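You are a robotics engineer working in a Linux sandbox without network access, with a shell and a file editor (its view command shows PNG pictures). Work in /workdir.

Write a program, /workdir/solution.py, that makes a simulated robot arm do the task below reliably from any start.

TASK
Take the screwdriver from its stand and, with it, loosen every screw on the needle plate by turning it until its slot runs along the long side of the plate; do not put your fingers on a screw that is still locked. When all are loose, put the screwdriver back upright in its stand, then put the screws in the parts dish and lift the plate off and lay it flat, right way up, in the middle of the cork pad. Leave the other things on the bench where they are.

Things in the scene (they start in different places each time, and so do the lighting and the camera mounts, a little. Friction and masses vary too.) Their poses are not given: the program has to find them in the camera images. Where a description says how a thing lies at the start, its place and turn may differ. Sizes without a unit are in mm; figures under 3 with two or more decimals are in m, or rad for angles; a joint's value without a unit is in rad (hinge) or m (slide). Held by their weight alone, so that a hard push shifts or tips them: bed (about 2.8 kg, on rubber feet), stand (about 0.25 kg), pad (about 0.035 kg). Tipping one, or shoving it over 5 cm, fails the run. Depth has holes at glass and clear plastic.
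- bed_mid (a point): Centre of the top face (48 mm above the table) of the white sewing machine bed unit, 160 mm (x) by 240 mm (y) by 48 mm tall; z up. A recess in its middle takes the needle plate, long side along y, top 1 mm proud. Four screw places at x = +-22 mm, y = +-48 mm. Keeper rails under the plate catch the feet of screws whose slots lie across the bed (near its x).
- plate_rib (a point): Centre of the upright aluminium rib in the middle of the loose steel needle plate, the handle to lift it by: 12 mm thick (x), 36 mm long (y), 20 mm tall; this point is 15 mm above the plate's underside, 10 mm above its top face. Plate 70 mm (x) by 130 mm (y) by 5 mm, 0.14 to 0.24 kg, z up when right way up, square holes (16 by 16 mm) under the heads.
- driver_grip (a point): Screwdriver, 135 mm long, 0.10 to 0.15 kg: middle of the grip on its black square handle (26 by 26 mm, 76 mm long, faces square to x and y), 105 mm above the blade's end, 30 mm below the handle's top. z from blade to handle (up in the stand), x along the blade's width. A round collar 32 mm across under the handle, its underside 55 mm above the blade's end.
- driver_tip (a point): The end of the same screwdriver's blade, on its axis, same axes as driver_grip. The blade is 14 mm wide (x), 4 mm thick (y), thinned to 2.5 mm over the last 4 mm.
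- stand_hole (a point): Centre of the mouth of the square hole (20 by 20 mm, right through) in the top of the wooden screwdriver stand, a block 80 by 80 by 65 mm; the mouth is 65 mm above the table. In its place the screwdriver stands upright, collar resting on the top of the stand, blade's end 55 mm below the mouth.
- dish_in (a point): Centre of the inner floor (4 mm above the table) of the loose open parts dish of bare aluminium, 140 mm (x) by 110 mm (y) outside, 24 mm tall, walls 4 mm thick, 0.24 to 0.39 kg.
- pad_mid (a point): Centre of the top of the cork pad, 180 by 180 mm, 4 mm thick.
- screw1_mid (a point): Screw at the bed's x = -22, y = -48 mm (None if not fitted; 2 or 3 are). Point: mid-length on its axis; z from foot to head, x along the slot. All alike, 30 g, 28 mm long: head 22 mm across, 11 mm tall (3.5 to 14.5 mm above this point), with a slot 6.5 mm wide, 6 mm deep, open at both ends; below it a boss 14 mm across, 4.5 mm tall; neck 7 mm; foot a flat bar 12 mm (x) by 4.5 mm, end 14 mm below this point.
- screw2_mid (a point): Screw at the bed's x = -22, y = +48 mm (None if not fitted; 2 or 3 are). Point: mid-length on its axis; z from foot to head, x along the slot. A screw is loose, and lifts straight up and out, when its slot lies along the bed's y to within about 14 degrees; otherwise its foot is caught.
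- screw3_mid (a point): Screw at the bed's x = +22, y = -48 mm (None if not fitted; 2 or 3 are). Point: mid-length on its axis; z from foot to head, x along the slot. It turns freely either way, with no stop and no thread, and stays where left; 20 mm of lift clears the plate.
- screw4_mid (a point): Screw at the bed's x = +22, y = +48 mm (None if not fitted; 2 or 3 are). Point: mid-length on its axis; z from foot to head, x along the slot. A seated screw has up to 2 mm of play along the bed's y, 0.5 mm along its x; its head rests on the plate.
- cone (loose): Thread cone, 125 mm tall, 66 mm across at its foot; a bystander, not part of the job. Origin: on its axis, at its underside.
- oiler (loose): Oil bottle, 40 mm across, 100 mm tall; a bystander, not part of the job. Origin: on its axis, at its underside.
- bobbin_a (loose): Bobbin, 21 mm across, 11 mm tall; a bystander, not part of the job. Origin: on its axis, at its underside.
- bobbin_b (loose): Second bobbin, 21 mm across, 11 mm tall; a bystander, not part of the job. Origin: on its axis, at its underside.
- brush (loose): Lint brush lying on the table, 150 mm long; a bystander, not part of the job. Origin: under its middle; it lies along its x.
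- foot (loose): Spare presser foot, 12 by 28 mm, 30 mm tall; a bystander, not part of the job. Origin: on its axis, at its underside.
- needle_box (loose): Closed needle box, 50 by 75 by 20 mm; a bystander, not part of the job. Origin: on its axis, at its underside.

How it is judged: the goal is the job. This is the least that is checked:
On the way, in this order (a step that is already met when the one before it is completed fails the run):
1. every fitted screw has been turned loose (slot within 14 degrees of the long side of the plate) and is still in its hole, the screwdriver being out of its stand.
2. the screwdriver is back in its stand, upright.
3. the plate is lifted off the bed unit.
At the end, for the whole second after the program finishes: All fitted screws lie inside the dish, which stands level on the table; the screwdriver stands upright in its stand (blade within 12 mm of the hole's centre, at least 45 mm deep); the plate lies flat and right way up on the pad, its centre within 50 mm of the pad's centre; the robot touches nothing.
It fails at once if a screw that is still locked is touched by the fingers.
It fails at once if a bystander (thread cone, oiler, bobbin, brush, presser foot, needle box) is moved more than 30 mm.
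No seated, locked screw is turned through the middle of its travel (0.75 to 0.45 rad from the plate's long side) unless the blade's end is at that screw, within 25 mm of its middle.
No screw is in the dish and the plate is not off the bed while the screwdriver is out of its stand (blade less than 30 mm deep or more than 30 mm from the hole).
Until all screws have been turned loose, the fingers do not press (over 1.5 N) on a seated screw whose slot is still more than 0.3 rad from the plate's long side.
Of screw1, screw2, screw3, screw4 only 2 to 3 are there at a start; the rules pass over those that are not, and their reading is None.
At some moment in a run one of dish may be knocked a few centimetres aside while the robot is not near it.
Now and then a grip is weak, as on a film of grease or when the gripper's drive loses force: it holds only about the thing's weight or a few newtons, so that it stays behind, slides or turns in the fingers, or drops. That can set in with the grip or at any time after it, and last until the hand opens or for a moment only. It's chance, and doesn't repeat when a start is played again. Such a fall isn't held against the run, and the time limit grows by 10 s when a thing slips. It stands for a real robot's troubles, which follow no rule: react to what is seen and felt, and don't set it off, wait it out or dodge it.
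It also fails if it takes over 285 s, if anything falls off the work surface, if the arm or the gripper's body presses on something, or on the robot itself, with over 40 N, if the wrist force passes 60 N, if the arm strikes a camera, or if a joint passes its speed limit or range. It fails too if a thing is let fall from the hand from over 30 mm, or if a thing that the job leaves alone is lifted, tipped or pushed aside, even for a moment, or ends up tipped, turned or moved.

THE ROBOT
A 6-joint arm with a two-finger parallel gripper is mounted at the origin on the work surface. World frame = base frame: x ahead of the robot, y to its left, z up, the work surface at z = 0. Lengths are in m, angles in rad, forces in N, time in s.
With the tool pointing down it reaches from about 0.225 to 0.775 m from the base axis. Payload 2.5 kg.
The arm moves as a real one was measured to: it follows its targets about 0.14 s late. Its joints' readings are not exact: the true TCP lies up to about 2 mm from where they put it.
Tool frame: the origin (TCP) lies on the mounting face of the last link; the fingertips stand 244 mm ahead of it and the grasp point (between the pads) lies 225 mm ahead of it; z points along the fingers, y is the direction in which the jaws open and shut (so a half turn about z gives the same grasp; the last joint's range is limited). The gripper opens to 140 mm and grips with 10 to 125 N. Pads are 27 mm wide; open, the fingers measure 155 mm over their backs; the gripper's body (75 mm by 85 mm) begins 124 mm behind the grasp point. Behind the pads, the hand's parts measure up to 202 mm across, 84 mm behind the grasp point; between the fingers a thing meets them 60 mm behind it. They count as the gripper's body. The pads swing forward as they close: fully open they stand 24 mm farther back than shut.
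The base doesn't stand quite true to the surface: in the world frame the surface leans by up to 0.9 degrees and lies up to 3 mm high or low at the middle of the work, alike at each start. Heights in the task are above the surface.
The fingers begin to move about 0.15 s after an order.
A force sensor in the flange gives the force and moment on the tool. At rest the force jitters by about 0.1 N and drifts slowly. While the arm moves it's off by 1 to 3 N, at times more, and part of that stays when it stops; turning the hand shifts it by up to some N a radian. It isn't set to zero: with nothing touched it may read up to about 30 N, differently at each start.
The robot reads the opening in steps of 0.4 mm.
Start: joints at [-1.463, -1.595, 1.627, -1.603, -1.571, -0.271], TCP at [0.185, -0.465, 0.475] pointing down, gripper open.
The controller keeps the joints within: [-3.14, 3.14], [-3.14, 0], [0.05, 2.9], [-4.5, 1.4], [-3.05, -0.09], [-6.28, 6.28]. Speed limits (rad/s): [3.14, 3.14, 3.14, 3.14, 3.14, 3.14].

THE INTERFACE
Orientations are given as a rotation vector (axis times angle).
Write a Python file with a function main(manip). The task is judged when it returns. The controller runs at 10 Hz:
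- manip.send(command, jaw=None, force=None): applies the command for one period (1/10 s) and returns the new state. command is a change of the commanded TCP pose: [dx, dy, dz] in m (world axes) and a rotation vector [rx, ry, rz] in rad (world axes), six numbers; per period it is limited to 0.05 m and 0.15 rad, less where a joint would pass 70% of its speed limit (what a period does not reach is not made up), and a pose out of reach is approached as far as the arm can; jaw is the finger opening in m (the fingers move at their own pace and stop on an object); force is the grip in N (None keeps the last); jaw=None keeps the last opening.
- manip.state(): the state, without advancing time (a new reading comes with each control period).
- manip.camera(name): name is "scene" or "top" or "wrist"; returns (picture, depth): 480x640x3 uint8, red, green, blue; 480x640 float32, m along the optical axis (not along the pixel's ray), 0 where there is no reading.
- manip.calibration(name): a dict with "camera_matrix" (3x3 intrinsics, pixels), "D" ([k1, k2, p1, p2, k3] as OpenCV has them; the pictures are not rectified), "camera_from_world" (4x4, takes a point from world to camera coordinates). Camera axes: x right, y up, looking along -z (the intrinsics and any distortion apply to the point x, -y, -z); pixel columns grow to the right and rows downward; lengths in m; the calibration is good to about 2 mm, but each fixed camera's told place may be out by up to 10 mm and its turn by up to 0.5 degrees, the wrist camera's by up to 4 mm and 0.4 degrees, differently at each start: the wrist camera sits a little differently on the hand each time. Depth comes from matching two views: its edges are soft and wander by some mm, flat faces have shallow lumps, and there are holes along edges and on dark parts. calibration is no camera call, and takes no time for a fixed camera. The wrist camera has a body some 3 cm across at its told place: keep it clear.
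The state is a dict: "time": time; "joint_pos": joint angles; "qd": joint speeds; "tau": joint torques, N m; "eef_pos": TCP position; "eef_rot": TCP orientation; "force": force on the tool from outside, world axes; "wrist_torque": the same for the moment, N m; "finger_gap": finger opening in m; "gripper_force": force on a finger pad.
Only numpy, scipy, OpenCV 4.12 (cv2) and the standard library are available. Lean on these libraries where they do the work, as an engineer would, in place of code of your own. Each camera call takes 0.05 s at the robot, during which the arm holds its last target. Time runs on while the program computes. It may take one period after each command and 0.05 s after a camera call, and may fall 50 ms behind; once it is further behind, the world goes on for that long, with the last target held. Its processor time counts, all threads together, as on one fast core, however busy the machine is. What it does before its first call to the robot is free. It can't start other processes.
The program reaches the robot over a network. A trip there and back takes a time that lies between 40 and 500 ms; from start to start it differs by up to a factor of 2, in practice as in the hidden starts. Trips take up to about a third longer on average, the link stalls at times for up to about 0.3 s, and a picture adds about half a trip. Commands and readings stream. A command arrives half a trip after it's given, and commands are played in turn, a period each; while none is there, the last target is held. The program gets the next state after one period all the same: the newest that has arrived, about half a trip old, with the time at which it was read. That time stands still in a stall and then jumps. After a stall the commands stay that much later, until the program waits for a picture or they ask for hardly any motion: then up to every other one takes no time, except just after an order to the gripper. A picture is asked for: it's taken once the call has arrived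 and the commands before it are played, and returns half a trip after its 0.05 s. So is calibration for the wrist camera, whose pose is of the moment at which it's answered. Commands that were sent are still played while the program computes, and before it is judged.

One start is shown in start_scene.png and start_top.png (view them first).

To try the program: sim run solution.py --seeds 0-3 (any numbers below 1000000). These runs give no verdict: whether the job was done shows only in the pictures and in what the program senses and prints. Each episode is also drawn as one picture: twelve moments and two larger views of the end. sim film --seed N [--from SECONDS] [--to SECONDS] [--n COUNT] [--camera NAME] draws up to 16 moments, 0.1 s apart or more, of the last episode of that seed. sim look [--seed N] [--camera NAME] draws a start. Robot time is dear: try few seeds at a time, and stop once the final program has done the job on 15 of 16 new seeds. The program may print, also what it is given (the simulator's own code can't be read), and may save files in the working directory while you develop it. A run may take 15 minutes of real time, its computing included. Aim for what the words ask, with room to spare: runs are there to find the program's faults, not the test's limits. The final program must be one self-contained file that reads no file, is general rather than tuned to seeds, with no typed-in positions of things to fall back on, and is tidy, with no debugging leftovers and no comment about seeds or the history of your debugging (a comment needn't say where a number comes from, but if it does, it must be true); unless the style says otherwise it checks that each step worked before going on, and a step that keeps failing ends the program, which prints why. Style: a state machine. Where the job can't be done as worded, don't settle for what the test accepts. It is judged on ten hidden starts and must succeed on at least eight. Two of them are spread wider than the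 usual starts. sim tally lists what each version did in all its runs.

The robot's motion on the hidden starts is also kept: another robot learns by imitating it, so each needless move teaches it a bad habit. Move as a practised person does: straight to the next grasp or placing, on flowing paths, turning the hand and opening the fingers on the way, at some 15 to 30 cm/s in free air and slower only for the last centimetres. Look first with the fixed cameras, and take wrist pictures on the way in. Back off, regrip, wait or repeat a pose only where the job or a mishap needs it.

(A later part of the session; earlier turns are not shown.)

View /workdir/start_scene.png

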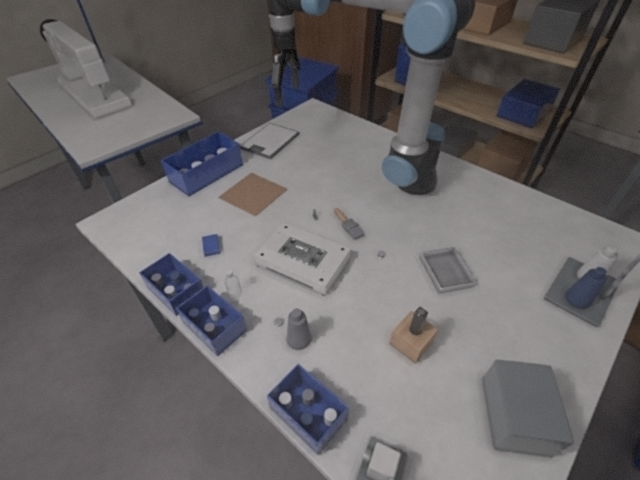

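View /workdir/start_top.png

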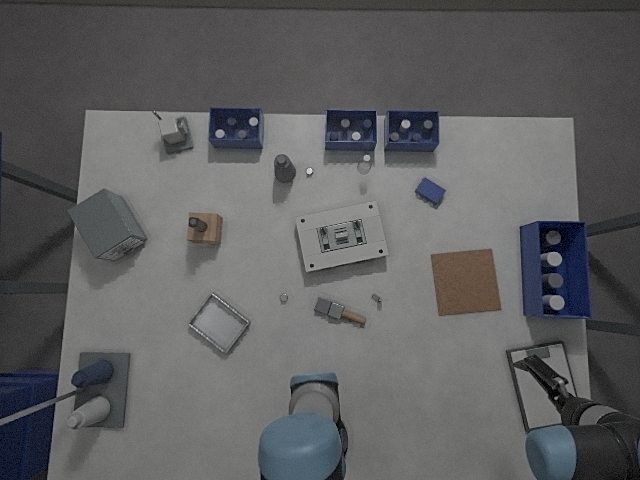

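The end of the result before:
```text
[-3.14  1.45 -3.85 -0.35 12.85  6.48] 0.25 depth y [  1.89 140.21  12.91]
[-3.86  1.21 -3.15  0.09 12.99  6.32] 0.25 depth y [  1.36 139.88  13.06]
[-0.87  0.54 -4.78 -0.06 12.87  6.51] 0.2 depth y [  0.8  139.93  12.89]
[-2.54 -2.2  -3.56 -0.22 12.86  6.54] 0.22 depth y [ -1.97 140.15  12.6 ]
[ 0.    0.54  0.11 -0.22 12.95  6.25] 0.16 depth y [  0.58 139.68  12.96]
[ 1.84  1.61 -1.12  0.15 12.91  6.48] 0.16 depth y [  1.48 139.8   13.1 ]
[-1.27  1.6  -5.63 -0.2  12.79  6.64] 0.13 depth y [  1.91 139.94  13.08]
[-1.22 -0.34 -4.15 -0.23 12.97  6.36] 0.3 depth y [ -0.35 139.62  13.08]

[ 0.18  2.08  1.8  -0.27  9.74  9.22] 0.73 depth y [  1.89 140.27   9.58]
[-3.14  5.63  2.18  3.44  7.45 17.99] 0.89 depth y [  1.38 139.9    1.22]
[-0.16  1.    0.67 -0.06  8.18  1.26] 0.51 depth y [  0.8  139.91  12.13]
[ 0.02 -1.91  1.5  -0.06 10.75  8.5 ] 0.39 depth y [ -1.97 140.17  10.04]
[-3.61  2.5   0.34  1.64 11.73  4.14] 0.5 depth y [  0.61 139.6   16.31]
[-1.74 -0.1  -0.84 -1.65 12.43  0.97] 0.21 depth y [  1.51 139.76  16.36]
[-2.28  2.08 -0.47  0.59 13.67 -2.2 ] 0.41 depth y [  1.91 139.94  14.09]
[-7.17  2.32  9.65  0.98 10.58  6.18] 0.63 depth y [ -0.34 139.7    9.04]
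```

```bash
cd /workdir; cat > p2b.py <<'E'
import pickle,os
def main(m):
    np.set_printoptions(precision=4,suppress=True)
    o={}
    def pic(k,n='wrist'):
        a.hold(4);o[k]=(*m.camera(n),m.calibration(n),m.state())
    a=Arm(m)
    pic('top','top');pic('start');S=survey(*o['top'][:3])
    b=S['bed'][1];st=S['stand'][1];by=S['bed'][2]
    a.go([*(b-rot2(by)@[.04,0]),.34],down(by),jaw=.03);pic('bed0')
    a.go([*(b+rot2(by)@[.04,0]),.34],down(by-np.pi+.01));pic('bed1')
    q=b+rot2(by)@[0,.095]
    a.go([*q,.302],down(by-np.pi/2));pic('bed2');f0=a.s['force'][2]
    while a.s['force'][2]-f0<4 and a.p[2]>.28:
        a.step(a.p-[0,0,.0002],a.R);print(round(a.s['eef_pos'][2]*1000,2),round(a.p[2]*1000,1),round(a.s['force'][2]-f0,1),end='| ') if a.s['force'][2]-f0>.7 else 0
    a.hold(4);print(a.s['eef_pos'],a.p,a.s['force'][2]-f0);o['touch']=a.s
    a.go(a.p+[0,0,.14],down(by-np.pi/2))
    a.go([*st,.43],down(by),jaw=.06);pic('stand')
    P=cloud(*o['stand'][1:3]);k=(np.linalg.norm(P[...,:2]-st,axis=2)<.04)&(abs(P[...,2]-.145)<.012)
    zt=np.median(P[k,2]);k&=abs(P[...,2]-zt)<.002
    c,s,an=cv2.minAreaRect(P[k][:,:2].astype('f4'));an=wrap(np.radians(an)-by,np.pi/2)+by;print(c,s,an,zt)
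    tilt=0 if st[1]>.3 else 12
    R=down(an)@Rotation.from_euler('y',-tilt,degrees=True).as_matrix();g=np.array([*c,zt-.03])
    a.go(g+[0,0,.06]-R[:,2]*.225,R);a.go(g-R[:,2]*.225,R,v=.1);a.hold(2);print(a.s['force']);a.hold(10,jaw=0,force=60);print(a.s['force'],a.s['finger_gap'],a.s['gripper_force'])
    pic('grip');a.go(a.p+[0,0,.08],R,v=.15);pic('lift');pic('lift_scene','scene');print(a.s['force'])
    a.go(np.array([*b,.2])-R[:,2]*.225,R);pic('over');pic('over_scene','scene')
    o['log']=a.log
    pickle.dump(o,open('/workdir/d/v_%d.pkl'%(b[0]*1e4),'wb'))
E
cat base.py p2b.py > p2.py; sim run p2.py --seeds 0-3; cat > a.py <<E
import pickle,glob,numpy as np,cv2
r=[]
for f in sorted(glob.glob('d/v_*')):
    o=pickle.load(open(f,'rb'));row=[]
    for k in ['lift','over']:
        im,d=o[k][:2];dd=cv2.applyColorMap(np.clip((d-.16)/.18*255,0,255).astype('u1'),cv2.COLORMAP_TURBO);dd[d==0]=0
        row+=[cv2.resize(x[200:350,290:410],None,fx=3,fy=3) for x in (im[...,::-1],dd)]
    row.append(cv2.resize(o['over_scene'][0][150:300,220:370,::-1],None,fx=3,fy=3))
    r.append(np.hstack(row))
cv2.imwrite('m.png',np.vstack(r))
E
python3 a.py
```

View /workdir/m.png

```text
seed 0: ran (34.15 s, 0.13 s of it while the program computed)
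  peaks (forces smoothed over 0.04 s; joint_speed as a share of its limit): {'wrist_N': 10.44, 'joint_speed': 0.35}
  printed:
    292.02 291.4 2.0| 291.96 291.2 3.6| 291.9 291.0 5.3| [0.6435 0.0786 0.2918] [0.6435 0.0785 0.291 ] 9.492695443311831
    (0.6504998803138733, 0.23215390741825104) (0.04356228932738304, 0.025662396103143692) -0.7523488669017828 0.14525591844747654
    [ 0.042   4.536  -5.9685]
    [-0.0771  3.741  -4.1079] 0.024704 58.396681726007955
    [ 0.0882  4.5116 -8.1367]
seed 1: ran (35.17 s, 0.07 s of it while the program computed)
  peaks (forces smoothed over 0.04 s; joint_speed as a share of its limit): {'wrist_N': 12.63, 'joint_speed': 0.36}
  printed:
    288.76 288.2 3.6| 288.69 288.0 6.2| [0.4132 0.2118 0.2885] [0.4132 0.2117 0.288 ] 11.868596603713254
    (0.5199682712554932, 0.3367069959640503) (0.02425719052553177, 0.0232843067497015) 0.21495100533902256 0.14301067437412296
    [ 1.6096  0.1134 -1.2078]
    [ 1.589  -0.092  -0.0285] 0.024704 58.48124384880066
    [ 1.7783  0.017  -3.2131]
seed 2: ran (35.39 s, 0.08 s of it while the program computed)
  peaks (forces smoothed over 0.04 s; joint_speed as a share of its limit): {'wrist_N': 9.04, 'joint_speed': 0.36}
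  printed:
    292.14 291.6 2.5| 292.06 291.4 4.8| [ 0.5751 -0.0277  0.2919] [ 0.5751 -0.0277  0.2914] 8.606004520605287
    (0.5495937466621399, 0.43555498123168945) (0.04977663978934288, 0.02579525299370289) -0.009045426642454224 0.14237769796579194
    [-0.1509  0.0374 -6.8057]
    [-0.0996 -0.4931 -7.3965] 0.025476 33.356353640556335
    [-0.2197 -0.4235 -7.8254]
seed 3: ran (35.18 s, 0.18 s of it while the program computed)
  peaks (forces smoothed over 0.04 s; joint_speed as a share of its limit): {'wrist_N': 11.72, 'joint_speed': 0.36}
  printed:
    297.65 297.2 0.8| 297.04 296.6 0.9| 296.85 296.4 0.7| 296.65 296.2 0.9| 296.24 295.8 0.7| 295.04 294.6 0.7| 294.64 294.2 0.8| 294.25 293.8 0.7| 293.84 293.4 0.8| 293.44 293.0 0.9| 293.26 292.8 0.8| 293.04 292.6 0.9| 292.84 292.4 1.0| 292.65 292.2 1.0| 292.45 292.0 0.7| 291.64 291.2 0.7| 291.45 291.0 0.9| 290.85 290.4 0.8| 290.65 290.2 1.0| 290.44 290.0 0.9| 290.25 289.8 0.8| 290.05 289.6 0.9| 289.85 289.4 0.8| 289.65 289.2 1.3| 289.54 289.0 4.0| 289.46 288.8 6.5| [0.4531 0.1586 0.2893] [0.4531 0.1586 0.2888] 11.651737844161033
    (0.3789505362510681, 0.2929907739162445) (0.024445654824376106, 0.02377852238714695) 0.4050022867236449 0.14357515048222244
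    [ 0.9474 -0.1916  0.0072]
    [ 0.8221 -0.6979  3.5731] 0.024704 58.34519326686859
    [ 0.8523  0.1683 -1.0601]
seed 0 drawn, picture: /workdir/pics/film_16_0.png
seed 1 drawn, picture: /workdir/pics/film_16_1.png
seed 2 drawn, picture: /workdir/pics/film_16_2.png
seed 3 drawn, picture: /workdir/pics/film_16_3.png
4 run
```

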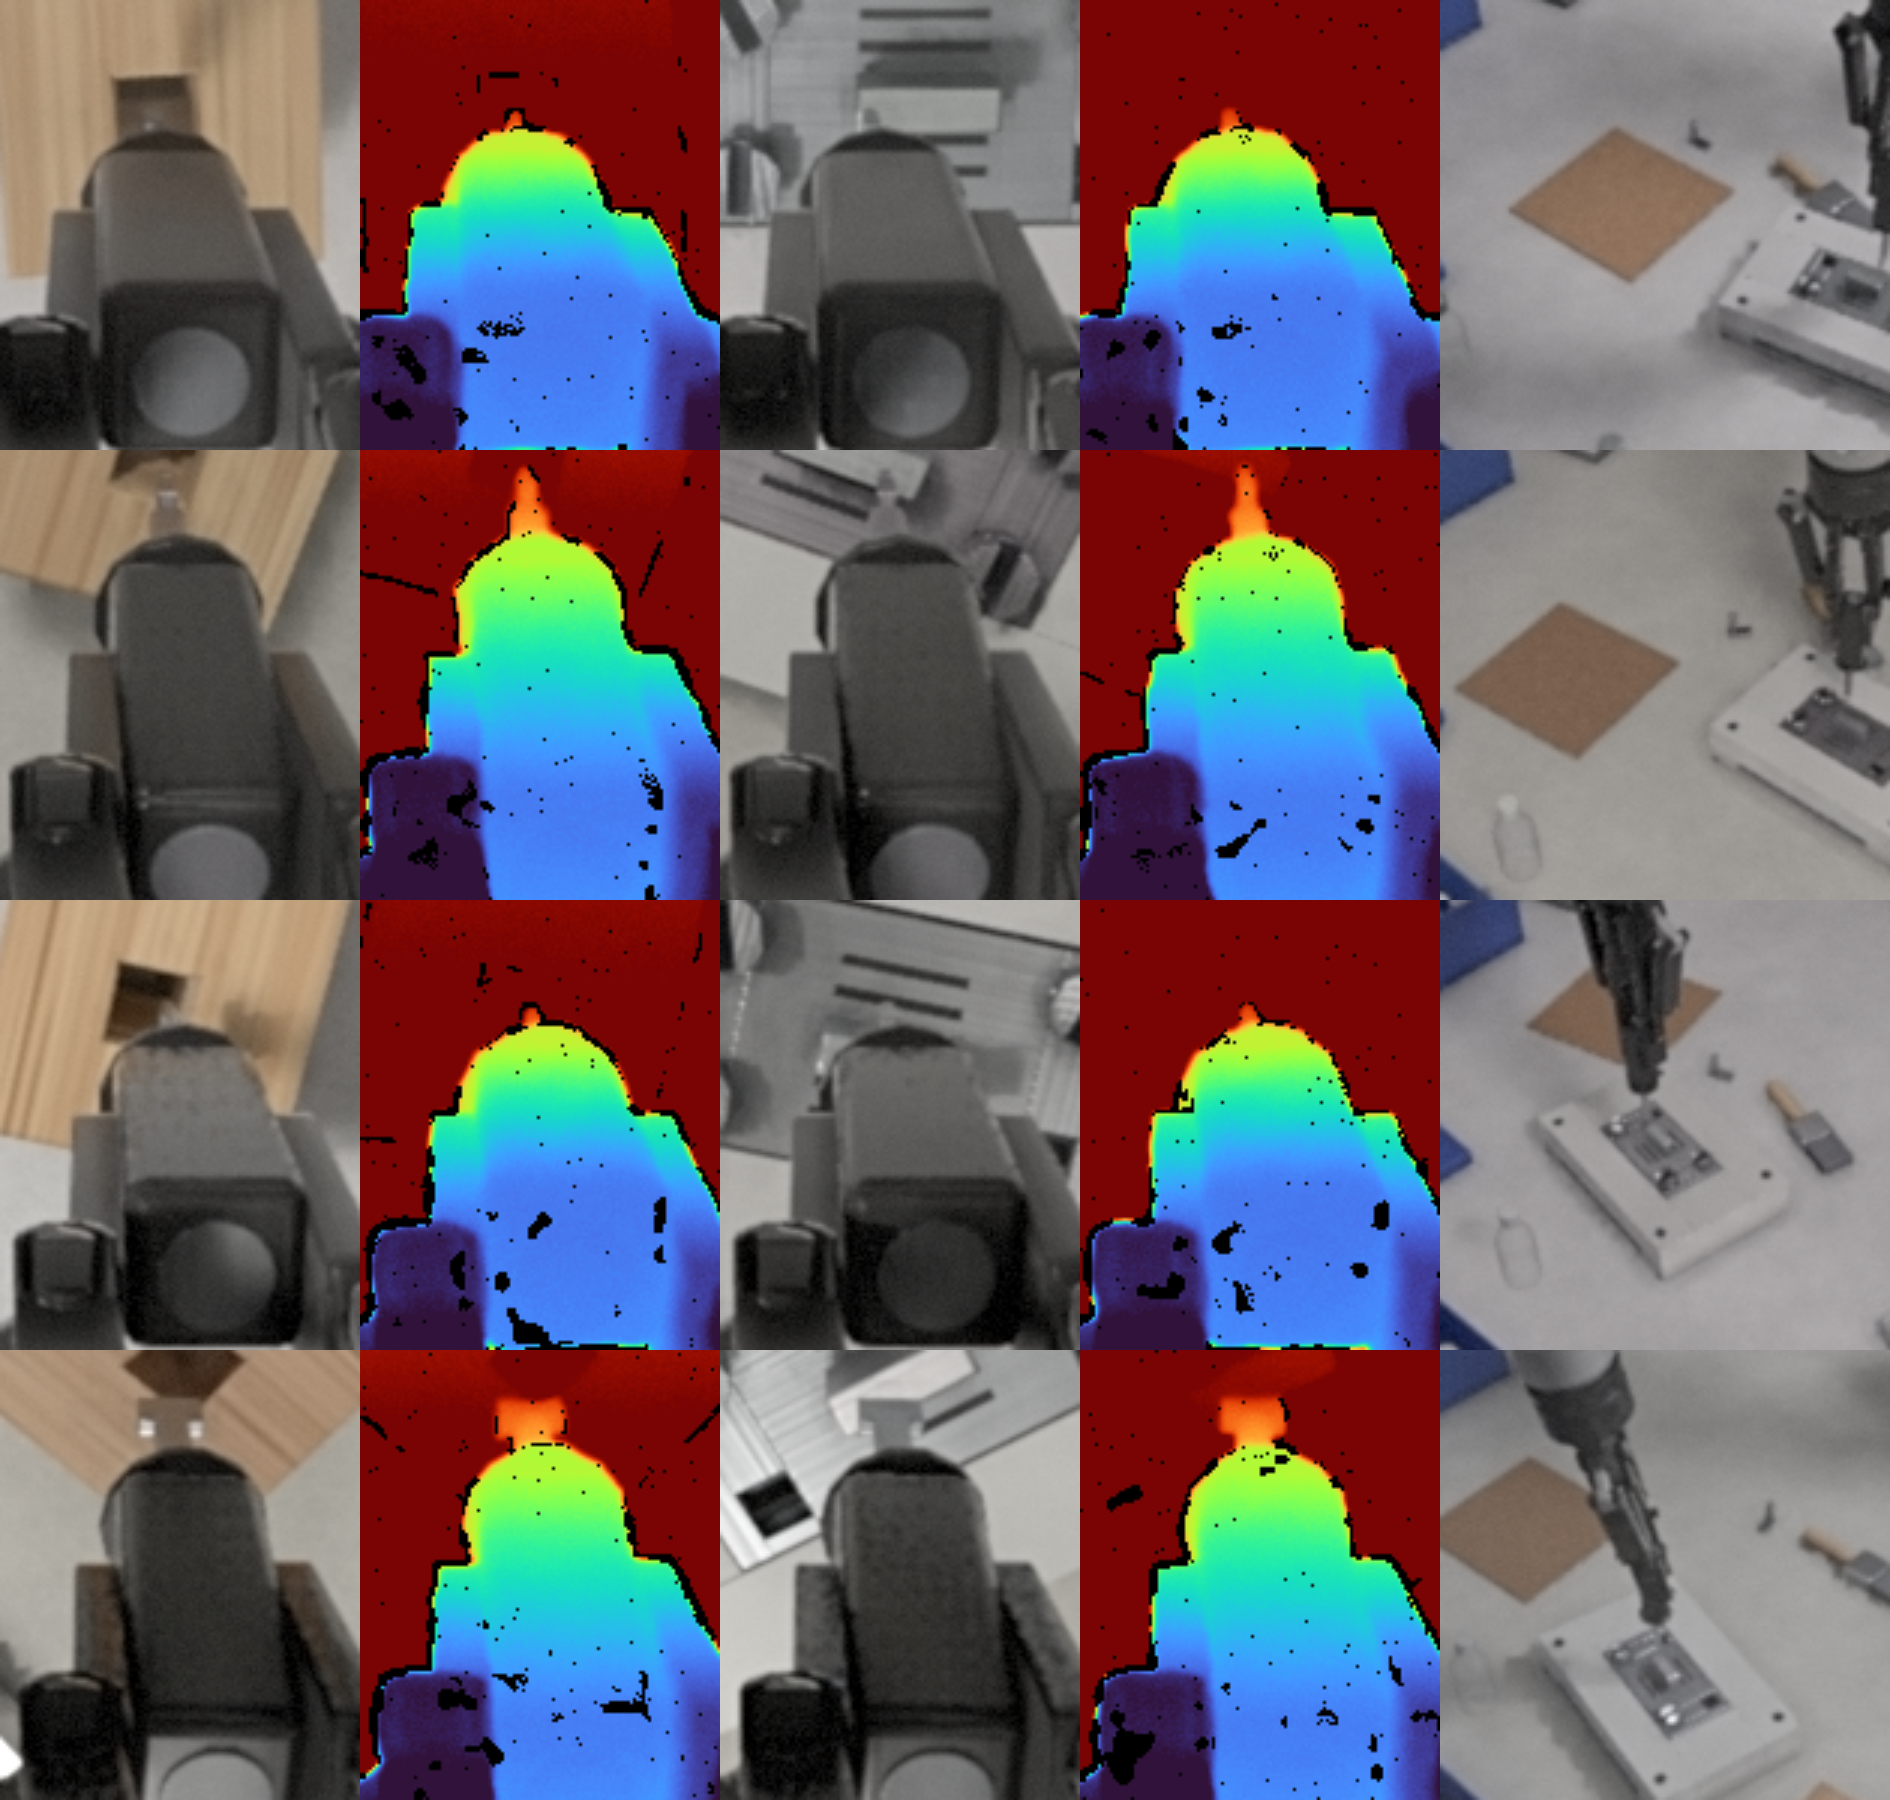

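```bash
cd /workdir; cat > part1.py <<'E'
"""Free the needle plate of a sewing machine bed and lay it on the cork pad.

The job is a state machine (class Job). The overhead camera gives the layout; the wrist
camera, calibrated on the fingertips, gives the fine poses; the force sensor guards every
contact. Lengths are in m, angles in rad, forces in N.
"""
import cv2
import numpy as np
from scipy import ndimage, optimize
from scipy.spatial.transform import Rotation

MM = 0.001
PERIOD = 0.1
UP = np.array([0.0, 0.0, 1.0])

# Hand, along the tool's z.
GRASP_Z = 225 * MM
FINGERTIP_Z = 244 * MM
OPEN_FINGERTIP_Z = 217 * MM     # of the open hand, as its outline shows in the wrist picture

# Things.
BED_SIZE, BED_TOP = (0.160, 0.240), 48 * MM
PLATE_SIZE, PLATE_THICK, RIB_TALL, RIB_THICK = (0.070, 0.130), 5 * MM, 20 * MM, 12 * MM
SCREW_PLACES = np.array([[-22, -48], [-22, 48], [22, -48], [22, 48]]) * MM
HEAD_RADIUS, HEAD_TALL, SCREW_LONG = 11 * MM, 11 * MM, 28.5 * MM
SLOT_WIDE, SLOT_DEEP = 6.5 * MM, 6 * MM
DRIVER_LONG, DRIVER_GRIP, HANDLE_WIDE, BLADE_IN_STAND = 135 * MM, 105 * MM, 26 * MM, 55 * MM
STAND_SIZE, STAND_TOP = (0.080, 0.080), 65 * MM
DISH_SIZE, DISH_TALL, DISH_WALL = (0.140, 0.110), 24 * MM, 4 * MM
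PAD_SIZE, PAD_THICK = (0.180, 0.180), 4 * MM


class Failure(Exception):
    """The job cannot go on; the message says why."""


# ---------------------------------------------------------------- geometry

def wrap(angle, period=2 * np.pi):
    return (angle + period / 2) % period - period / 2


def nearest(angle, to, period):
    """The angle, shifted by whole periods, that lies nearest to `to`."""
    return to + wrap(angle - to, period)


def heading(angle):
    return np.array([np.cos(angle), np.sin(angle), 0.0])


def turn(axis, angle):
    return Rotation.from_euler(axis, angle).as_matrix()


def down(yaw):
    """Hand pointing down, its x (the camera's side) along `yaw`."""
    return turn("z", yaw) @ np.diag([1.0, -1.0, -1.0])


def frame(rotation, origin):
    pose = np.eye(4)
    pose[:3, :3], pose[:3, 3] = rotation, origin
    return pose


def flat(origin, yaw):
    return frame(turn("z", yaw), origin)


def shifted(pose, by):
    return frame(pose[:3, :3], pose[:3, 3] + by)


def yaw_of(pose):
    return np.arctan2(pose[1, 0], pose[0, 0])


def apply(pose, points):
    return np.asarray(points) @ pose[:3, :3].T + pose[:3, 3]


def local(pose, points):
    return (np.asarray(points) - pose[:3, 3]) @ pose[:3, :3]


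def fit_plane(points, bands):
    """Coefficients of z = a x + b y + c, dropping points outside ever narrower bands."""
    terms = np.c_[points[:, :2], np.ones(len(points))]
    plane = np.array([0.0, 0.0, np.median(points[:, 2])])
    for band in bands:
        keep = np.abs(terms @ plane - points[:, 2]) < band
        plane = np.linalg.lstsq(terms[keep], points[keep, 2], rcond=None)[0]
    return plane


def level(plane, points):
    """Height of the plane at the points."""
    return np.asarray(points)[..., :2] @ plane[:2] + plane[2]


def rectangle(points):
    """Centre, (short, long) sides and direction of the short side of the enclosing rectangle."""
    centre, sides, angle = cv2.minAreaRect(np.float32(points[:, :2]))
    angle = np.radians(angle) + (np.pi / 2 if sides[0] > sides[1] else 0.0)
    return np.array(centre), np.sort(sides), wrap(angle, np.pi)


def outline(corners, count):
    """Points along a polyline, away from its corners, and points just ahead of them."""
    corners = np.asarray(corners, float)
    share = np.linspace(0.15, 0.85, count)[:, None, None]
    along = corners[1:] - corners[:-1]
    points = corners[:-1] + share * along
    return points.reshape(-1, 3), (points + 0.01 * along).reshape(-1, 3)


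# ---------------------------------------------------------------- pictures

class Lens:
    """Intrinsics of one camera and the ray of each of its pixels."""

    def __init__(self, calibration):
        self.matrix = np.asarray(calibration["camera_matrix"], float)
        self.distortion = np.asarray(calibration["D"], float)
        self.told_pose = np.linalg.inv(calibration["camera_from_world"])
        rows, columns = np.mgrid[:480, :640]
        pixels = np.float32(np.dstack([columns, rows])).reshape(-1, 1, 2)
        x, y = cv2.undistortPoints(pixels, self.matrix, self.distortion).reshape(-1, 2).T
        self.rays = np.stack([x, -y, -np.ones_like(x)], axis=1).reshape(480, 640, 3)


class View:
    """One picture with its depth, as points in the world."""

    def __init__(self, picture, depth, lens, pose, hand=None):
        self.picture, self.depth, self.lens, self.pose, self.hand = picture, depth, lens, pose, hand
        self.valid = depth > 0
        self.points = cv2.transform(lens.rays * depth[..., None], pose[:3])
        self.grey = cv2.GaussianBlur(np.float32(cv2.cvtColor(picture, cv2.COLOR_RGB2GRAY)), (0, 0), 0.8)

    def project(self, points):
        seen = local(self.pose, points) * [1, -1, -1]
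        pixels, _ = cv2.projectPoints(seen.reshape(-1, 3), np.zeros(3), np.zeros(3),
                                      self.lens.matrix, self.lens.distortion)
        return pixels.reshape(seen.shape[:-1] + (2,))

    def sample(self, image, points):
        """Values of a per-pixel image where the points appear (NaN outside the picture)."""
        pixels = np.float32(self.project(points))
        values = cv2.remap(image, pixels.reshape(-1, pixels.shape[-2], 2), None,
                           cv2.INTER_LINEAR, borderValue=np.nan)
        return values.reshape(pixels.shape[:-1])

    def near(self, centre, radius):
        """Mask of the pixels whose points lie within `radius` of the vertical through `centre`."""
        dx, dy = self.points[..., 0] - float(centre[0]), self.points[..., 1] - float(centre[1])
        return self.valid & (dx * dx + dy * dy < radius ** 2)

    def brown(self):
        """Mask of wood and cork."""
        hsv = cv2.cvtColor(cv2.blur(self.picture, (3, 3)), cv2.COLOR_RGB2HSV)
        return (hsv[..., 0] < 25) & (hsv[..., 1] > 60)

    def blobs(self, mask, least):
        """The point sets of the mask's connected parts that have at least `least` pixels."""
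        closed = cv2.morphologyEx(np.uint8(mask), cv2.MORPH_CLOSE, np.ones((3, 3), np.uint8))
        count, labels, stats, _ = cv2.connectedComponentsWithStats(closed)
        return [self.points[(labels == i) & mask] for i in range(1, count)
                if stats[i, cv2.CC_STAT_AREA] >= least]

    def fit_edges(self, model, guess, reaches):
        """Fit an outline to dark-to-light edges; returns its parameters and median miss in pixels.

        model(parameters) gives world points on the outline and points just ahead of them,
        running so that the dark side lies on their left as seen from the camera.
        """
        for reach in reaches:
            points, ahead = (self.project(part) for part in model(guess))
            along = (ahead - points) / np.linalg.norm(ahead - points, axis=1, keepdims=True)
            across = np.c_[-along[:, 1], along[:, 0]]
            steps = np.arange(-reach, reach + 0.01, 0.25)
            lines = np.float32(points[:, None] + steps[:, None] * across[:, None])
            slope = np.gradient(cv2.remap(self.grey, lines, None, cv2.INTER_CUBIC), axis=1)
            edges = points + steps[slope.argmax(axis=1), None] * across
            fit = optimize.least_squares(
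                lambda x: ((self.project(model(x)[0]) - edges) * across).sum(axis=1),
                guess, loss="cauchy", f_scale=0.5, x_scale=MM, max_nfev=12)
            guess = fit.x
        return guess, np.median(np.abs(fit.fun))


def hand_eye_correction(view):
    """The shift and roll, in the tool frame, that bring the open fingers to where they are."""
    half_gap, half_wide, thick = 70 * MM, 12.9 * MM, 6.4 * MM
    base = OPEN_FINGERTIP_Z - 35 * MM
    corners = np.array([[half_wide, half_gap + thick, base], [half_wide, half_gap + thick, OPEN_FINGERTIP_Z],
                        [half_wide, half_gap, OPEN_FINGERTIP_Z], [-half_wide, half_gap, OPEN_FINGERTIP_Z],
                        [-half_wide, half_gap, base]])
    parts = [np.vstack(pair) for pair in zip(outline(corners, 12), outline(corners[::-1] * [1, -1, 1], 12))]

    def model(x):
        return [apply(view.hand @ flat(x[:3], x[3]), part) for part in parts]

    x, miss = view.fit_edges(model, np.zeros(4), (16, 6, 3))
    if miss > 0.6 or np.abs(x[:3]).max() > 9 * MM:
        return None
    return np.linalg.inv(flat(x[:3], x[3]))
E
cat > a.py <<E
import pickle,glob
from part1 import *
np.set_printoptions(precision=2,suppress=True,linewidth=200)
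def H(s): return frame(Rotation.from_rotvec(s['eef_rot']).as_matrix(),s['eef_pos'])
r=[]
for f in sorted(glob.glob('d/v_*')):
    o=pickle.load(open(f,'rb'));im,d,c,s=o['start'];L=Lens(c);M=np.linalg.inv(H(s))@L.told_pose
    C=hand_eye_correction(View(im,d,L,H(s)@M,H(s)));print(f,C[:3,3]*1e3);M=C@M
    row=[]
    for k in ['bed0','bed1','bed2']:
        im,d,c,s=o[k];v=View(im,d,L,H(s)@M,H(s))
        z=v.points[...,2];pl=fit_plane(v.points[v.valid&(abs(z-.047)<.008)],(.004,.002,.001,.0007))
        t=o['touch']['eef_pos'];h=z-level(pl,v.points)
        print(k,pl*1e3,'z at touch',level(pl,t)*1e3,'tipz',(t[2]+.00025-level(pl,t))*1e3)
        for b in v.blobs(v.valid&(h>.005)&(h<.024),500):
            b=b[b[:,2]>np.percentile(b[:,2],80)-.0015];ce,si,a=rectangle(b);hh=np.median(b[:,2]-level(pl,b));print('   ',ce*1e3,si*1e3,round(hh*1e3,2))
            if hh<.015 and si[0]>.018 and len(row)<6:
                g=np.linspace(-.016,.016,320);X,Y=np.meshgrid(g,-g);P=np.dstack([X+ce[0],Y+ce[1],X*0+level(pl,ce)+.012])
                I=v.sample(np.float32(im.mean(2)),P);Z=v.sample(np.float32(h),P)
                I=cv2.cvtColor(np.clip(I*1.3,0,255).astype('u1'),8);e=(v.pose[:2,3]-ce)/(v.pose[2,3]-.06)*60;cv2.line(I,(160,160),(int(160+e[0]),int(160-e[1])),(0,0,255))
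                row.append(np.vstack([I,cv2.applyColorMap(np.clip(Z/.014*255,0,255).astype('u1'),cv2.COLORMAP_TURBO)])[::1])
    while len(row)<6: row.append(row[0]*0)
    r.append(np.hstack(row))
cv2.imwrite('m.png',cv2.resize(np.vstack(r),None,fx=.75,fy=.75))
E
python3 a.py
```

View /workdir/m.png

```text
d/v_4337.pkl [2.55 2.23 0.53]
bed0 [  7.42 -12.56  44.93] z at touch 45.33406183668936 tipz 243.45786441750388
Traceback (most recent call last):
  File "/workdir/a.py", line 16, in <module>
    b=b[b[:,2]>np.percentile(b[:,2],80)-.0015];ce,si,a=rectangle(b);hh=np.median(b[:,2]-level(pl,b));print('   ',ce*1e3,si*1e3,round(hh*1e3,2))
                                                       ~~~~~~~~~^^^
  File "/workdir/part1.py", line 104, in rectangle
    centre, sides, angle = cv2.minAreaRect(np.float32(points[:, :2]))
                           ~~~~~~~~~~~~~~~^^^^^^^^^^^^^^^^^^^^^^^^^^^
cv2.error: OpenCV(4.12.0) /io/opencv/modules/imgproc/src/convhull.cpp:143: error: (-215:Assertion failed) total >= 0 && (depth == CV_32F || depth == CV_32S) in function 'convexHull'
```

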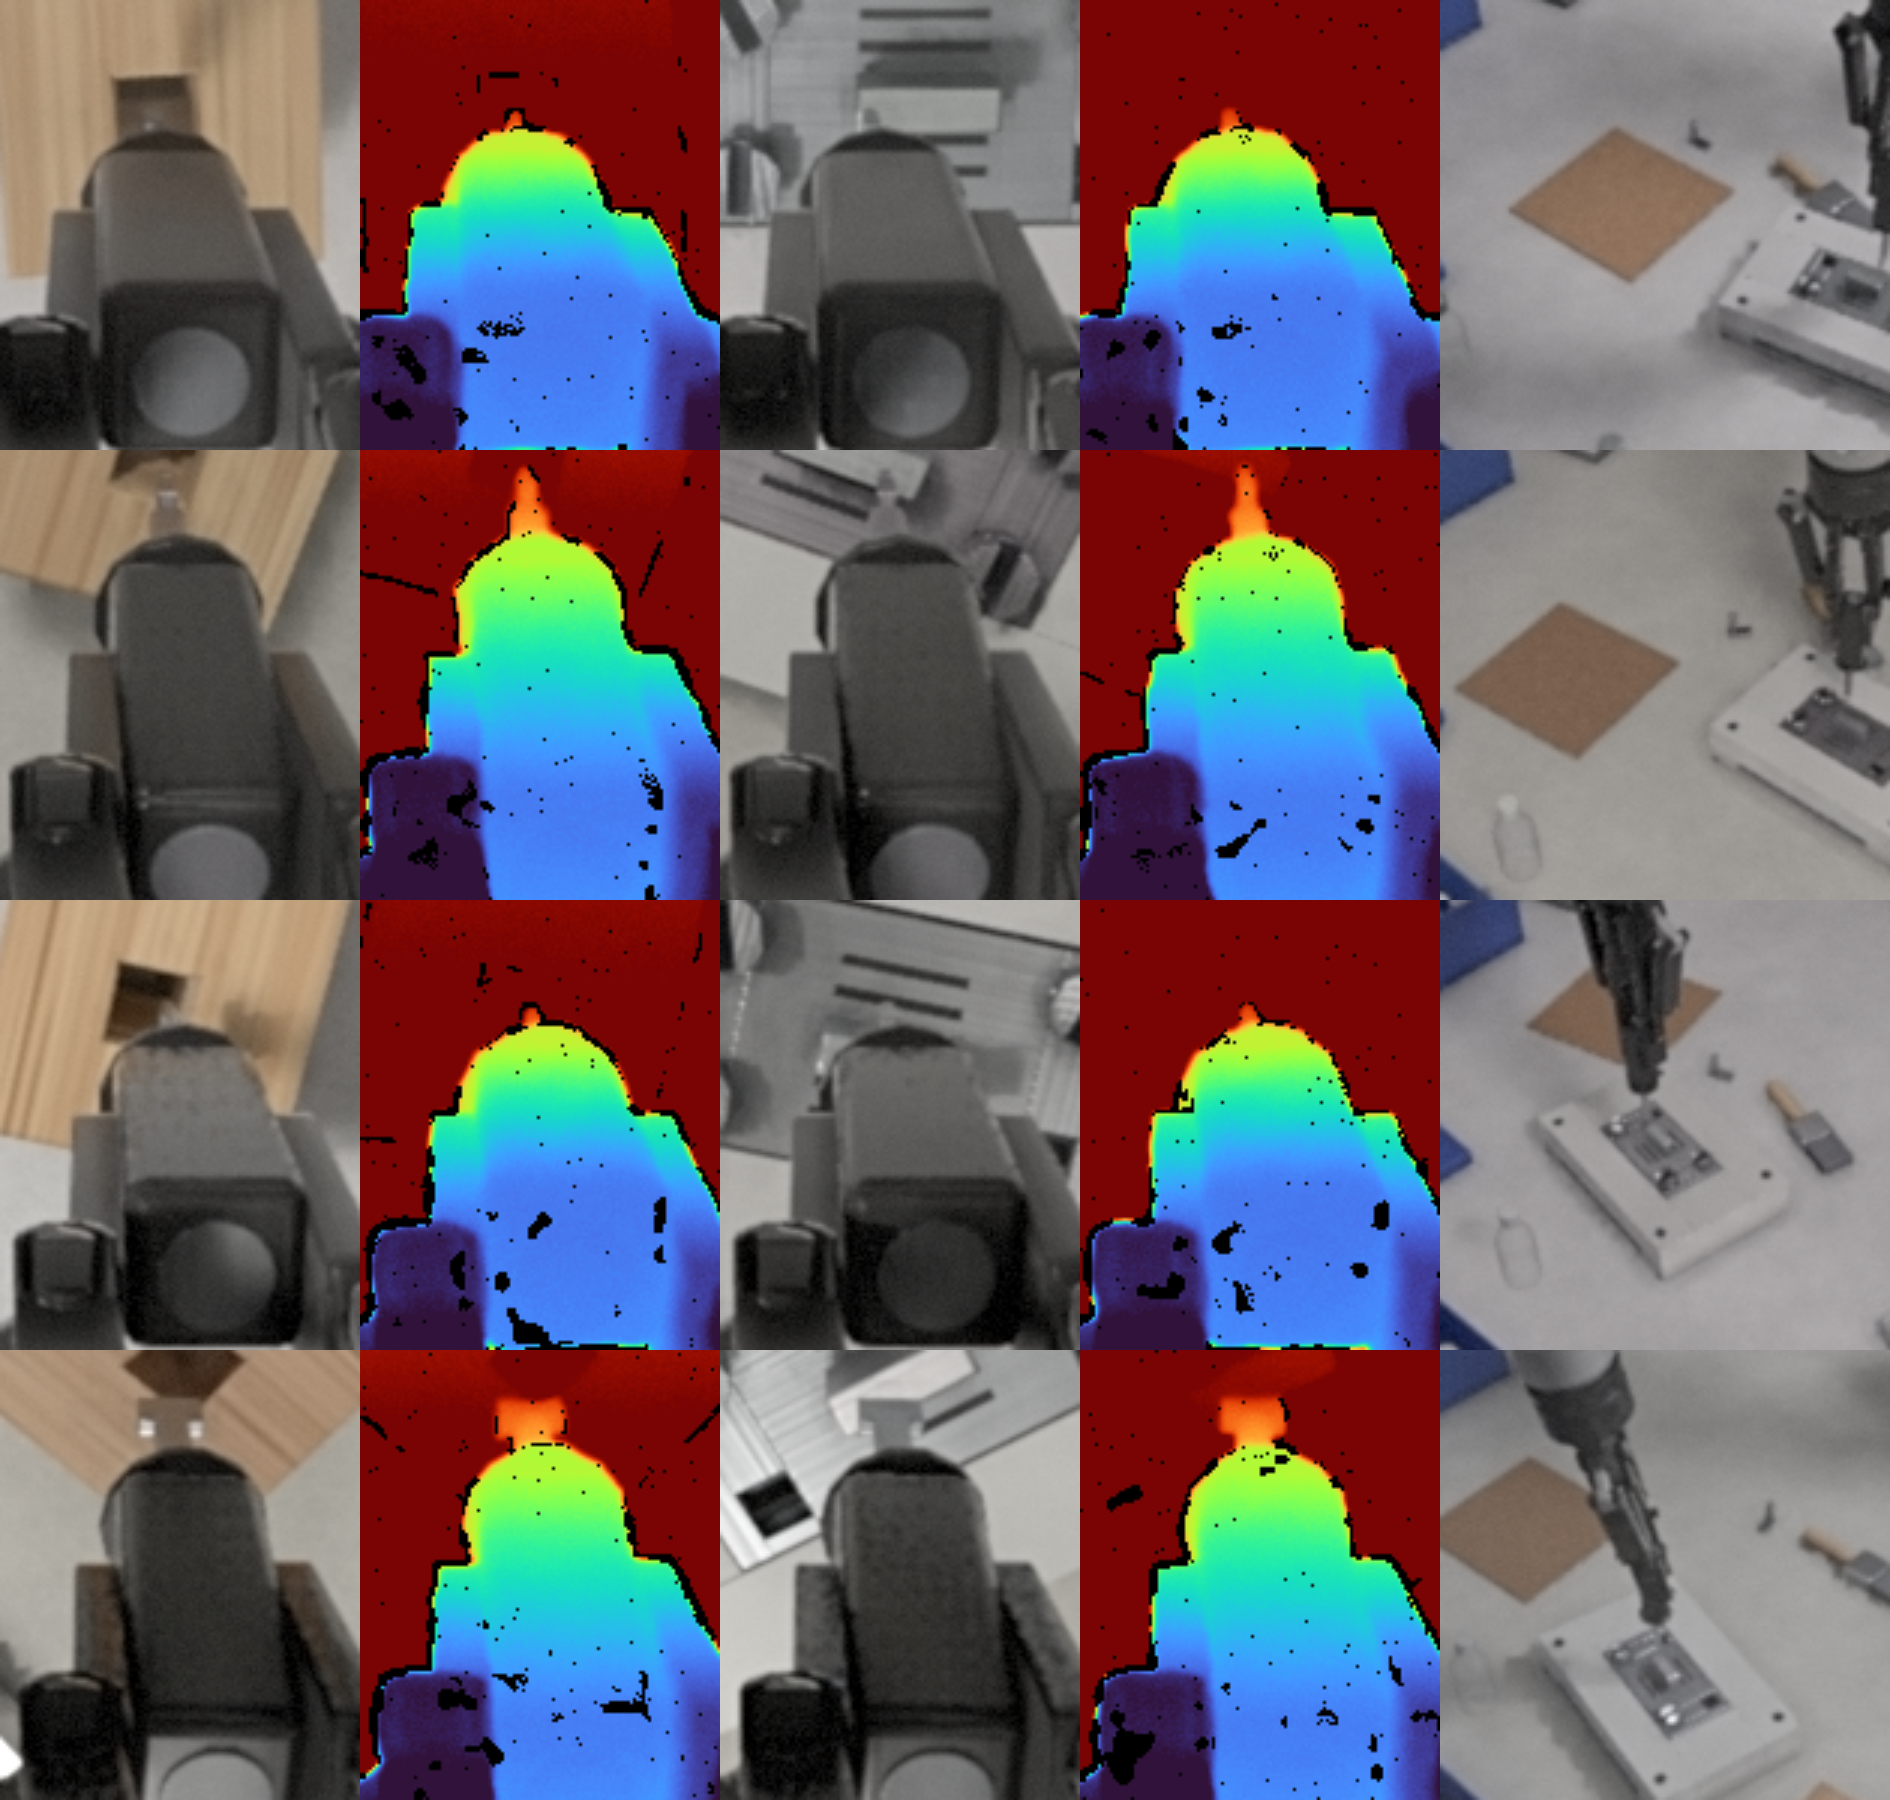

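```bash
cd /workdir; sed -i 's/cv2.minAreaRect(np.float32(points\[:, :2\]))/cv2.minAreaRect(np.array(points[:, :2], np.float32))/' part1.py; python3 a.py
```

View /workdir/m.png

```text
d/v_4337.pkl [2.55 2.23 0.53]
bed0 [  7.42 -12.56  44.93] z at touch 45.33406183668936 tipz 243.45786441750388
    [498.39 304.65] [19.98 43.49] 16.68
    [472.25  61.45] [19.56 20.64] 11.68
    [451.97 155.68] [18.17 19.74] 11.7
    [440.7  103.91] [10.66 34.2 ] 20.8
    [408.99 145.79] [19.27 20.1 ] 11.77
bed1 [ 13.51 -12.14  42.15] z at touch 45.15867697612837 tipz 243.6332492780649
    [410.27 147.6 ] [19.11 19.84] 11.65
    [441.95 105.86] [12.3  34.02] 20.77
    [473.74  63.43] [19.67 20.18] 11.7
    [453.98 156.71] [19.63 19.94] 11.79
    [505.04 309.11] [47.07 59.82] 16.95
bed2 [ 11.91 -12.21  43.44] z at touch 45.77856038993362 tipz 243.01336586425964
    [440.05 105.67] [11.13 35.07] 20.64
    [451.37 156.82] [19.3 20.2] 11.68
    [408.56 147.89] [19.33 20.14] 11.6
    [524.83 321.16] [58.51 85.55] 17.26
d/v_4571.pkl [ 0.81 -0.55  1.77]
bed0 [  6.53 -10.75  45.41] z at touch 46.6601989280808 tipz 242.91669433097866
    [479.54  22.17] [18.16 19.89] 11.65
    [455.94  69.23] [11.73 34.53] 20.68
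    [432.51 116.47] [18.16 20.61] 11.58
    [435.08  20.83] [19.68 19.8 ] 11.73
    [382.46 259.41] [32.54 82.62] 16.58
bed1 [ 13.34 -14.67  42.41] z at touch 46.12471356623898 tipz 243.45217969282047
    [436.99  21.28] [17.57 19.53] 11.67
    [433.57 117.26] [19.42 19.55] 11.71
    [456.94  69.99] [11.73 34.26] 20.75
    [480.3   22.81] [18.4  19.14] 11.67
bed2 [ 12.88 -12.    42.99] z at touch 46.9201674535144 tipz 242.65672580554505
    [480.26  29.92] [ 7.52 19.04] 11.5
    [435.28  28.28] [ 7.03 18.78] 11.37
    [455.84  70.69] [11.22 34.42] 20.59
    [432.48 117.53] [19.5  20.42] 11.53
    [416.37 260.34] [15.9  22.66] 17.06
d/v_5555.pkl [ 3.86 -1.21  0.11]
bed0 [  6.22 -17.33  44.39] z at touch 48.44446937589382 tipz 243.7543224357572
    [577.71 -81.35] [18.77 20.05] 11.58
    [ 557.42 -174.63] [19.24 19.81] 11.66
    [ 546.06 -123.6 ] [11.84 34.07] 20.74
    [534.74 -72.11] [18.45 19.2 ] 11.61
bed1 [10.76 -9.82 42.71] z at touch 49.168051434880205 tipz 243.03074037677078
    [535.95 -70.71] [19.39 20.06] 11.63
    [ 546.82 -122.07] [11.44 34.  ] 20.69
    [ 559.02 -173.48] [19.45 20.19] 11.64
    [578.44 -79.24] [19.24 19.74] 11.6
bed2 [  4.88 -14.24  45.98] z at touch 49.181575360954284 tipz 243.01721645069668
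    [ 546.36 -121.22] [12.18 34.77] 20.55
    [577.53 -79.73] [18.2  20.21] 11.62
    [534.55 -70.49] [18.79 20.  ] 11.6
d/v_6199.pkl [ 3.16 -1.39  0.96]
bed0 [ 8.13 -7.93 44.37] z at touch 48.974812064757366 tipz 243.05045156301617
    [769.44 135.41] [ 3.14 16.39] 19.71
    [647.05  25.5 ] [18.65 20.28] 11.64
    [622.8  -67.48] [18.38 20.47] 11.59
    [632.96 186.98] [24.16 55.06] 16.61
    [613.84 -15.49] [11.8  34.46] 20.8
bed1 [ 11.25 -18.09  42.13] z at touch 47.94752594510305 tipz 244.0777376826705
    [614.83 -14.17] [11.07 34.26] 20.81
    [624.6  -66.41] [18.28 19.41] 11.71
    [648.29  26.56] [19.48 19.72] 11.71
    [783.81 126.83] [21.62 35.74] 20.96
bed2 [ 14.61 -14.25  40.72] z at touch 48.996970382610264 tipz 243.0282932451633
    [613.36 -13.41] [11.84 34.57] 20.69
    [646.8   27.16] [19.25 20.03] 11.74
    [787.6  128.18] [14.13 62.07] 21.33
    [644.8  183.19] [20.78 31.81] 16.99
```

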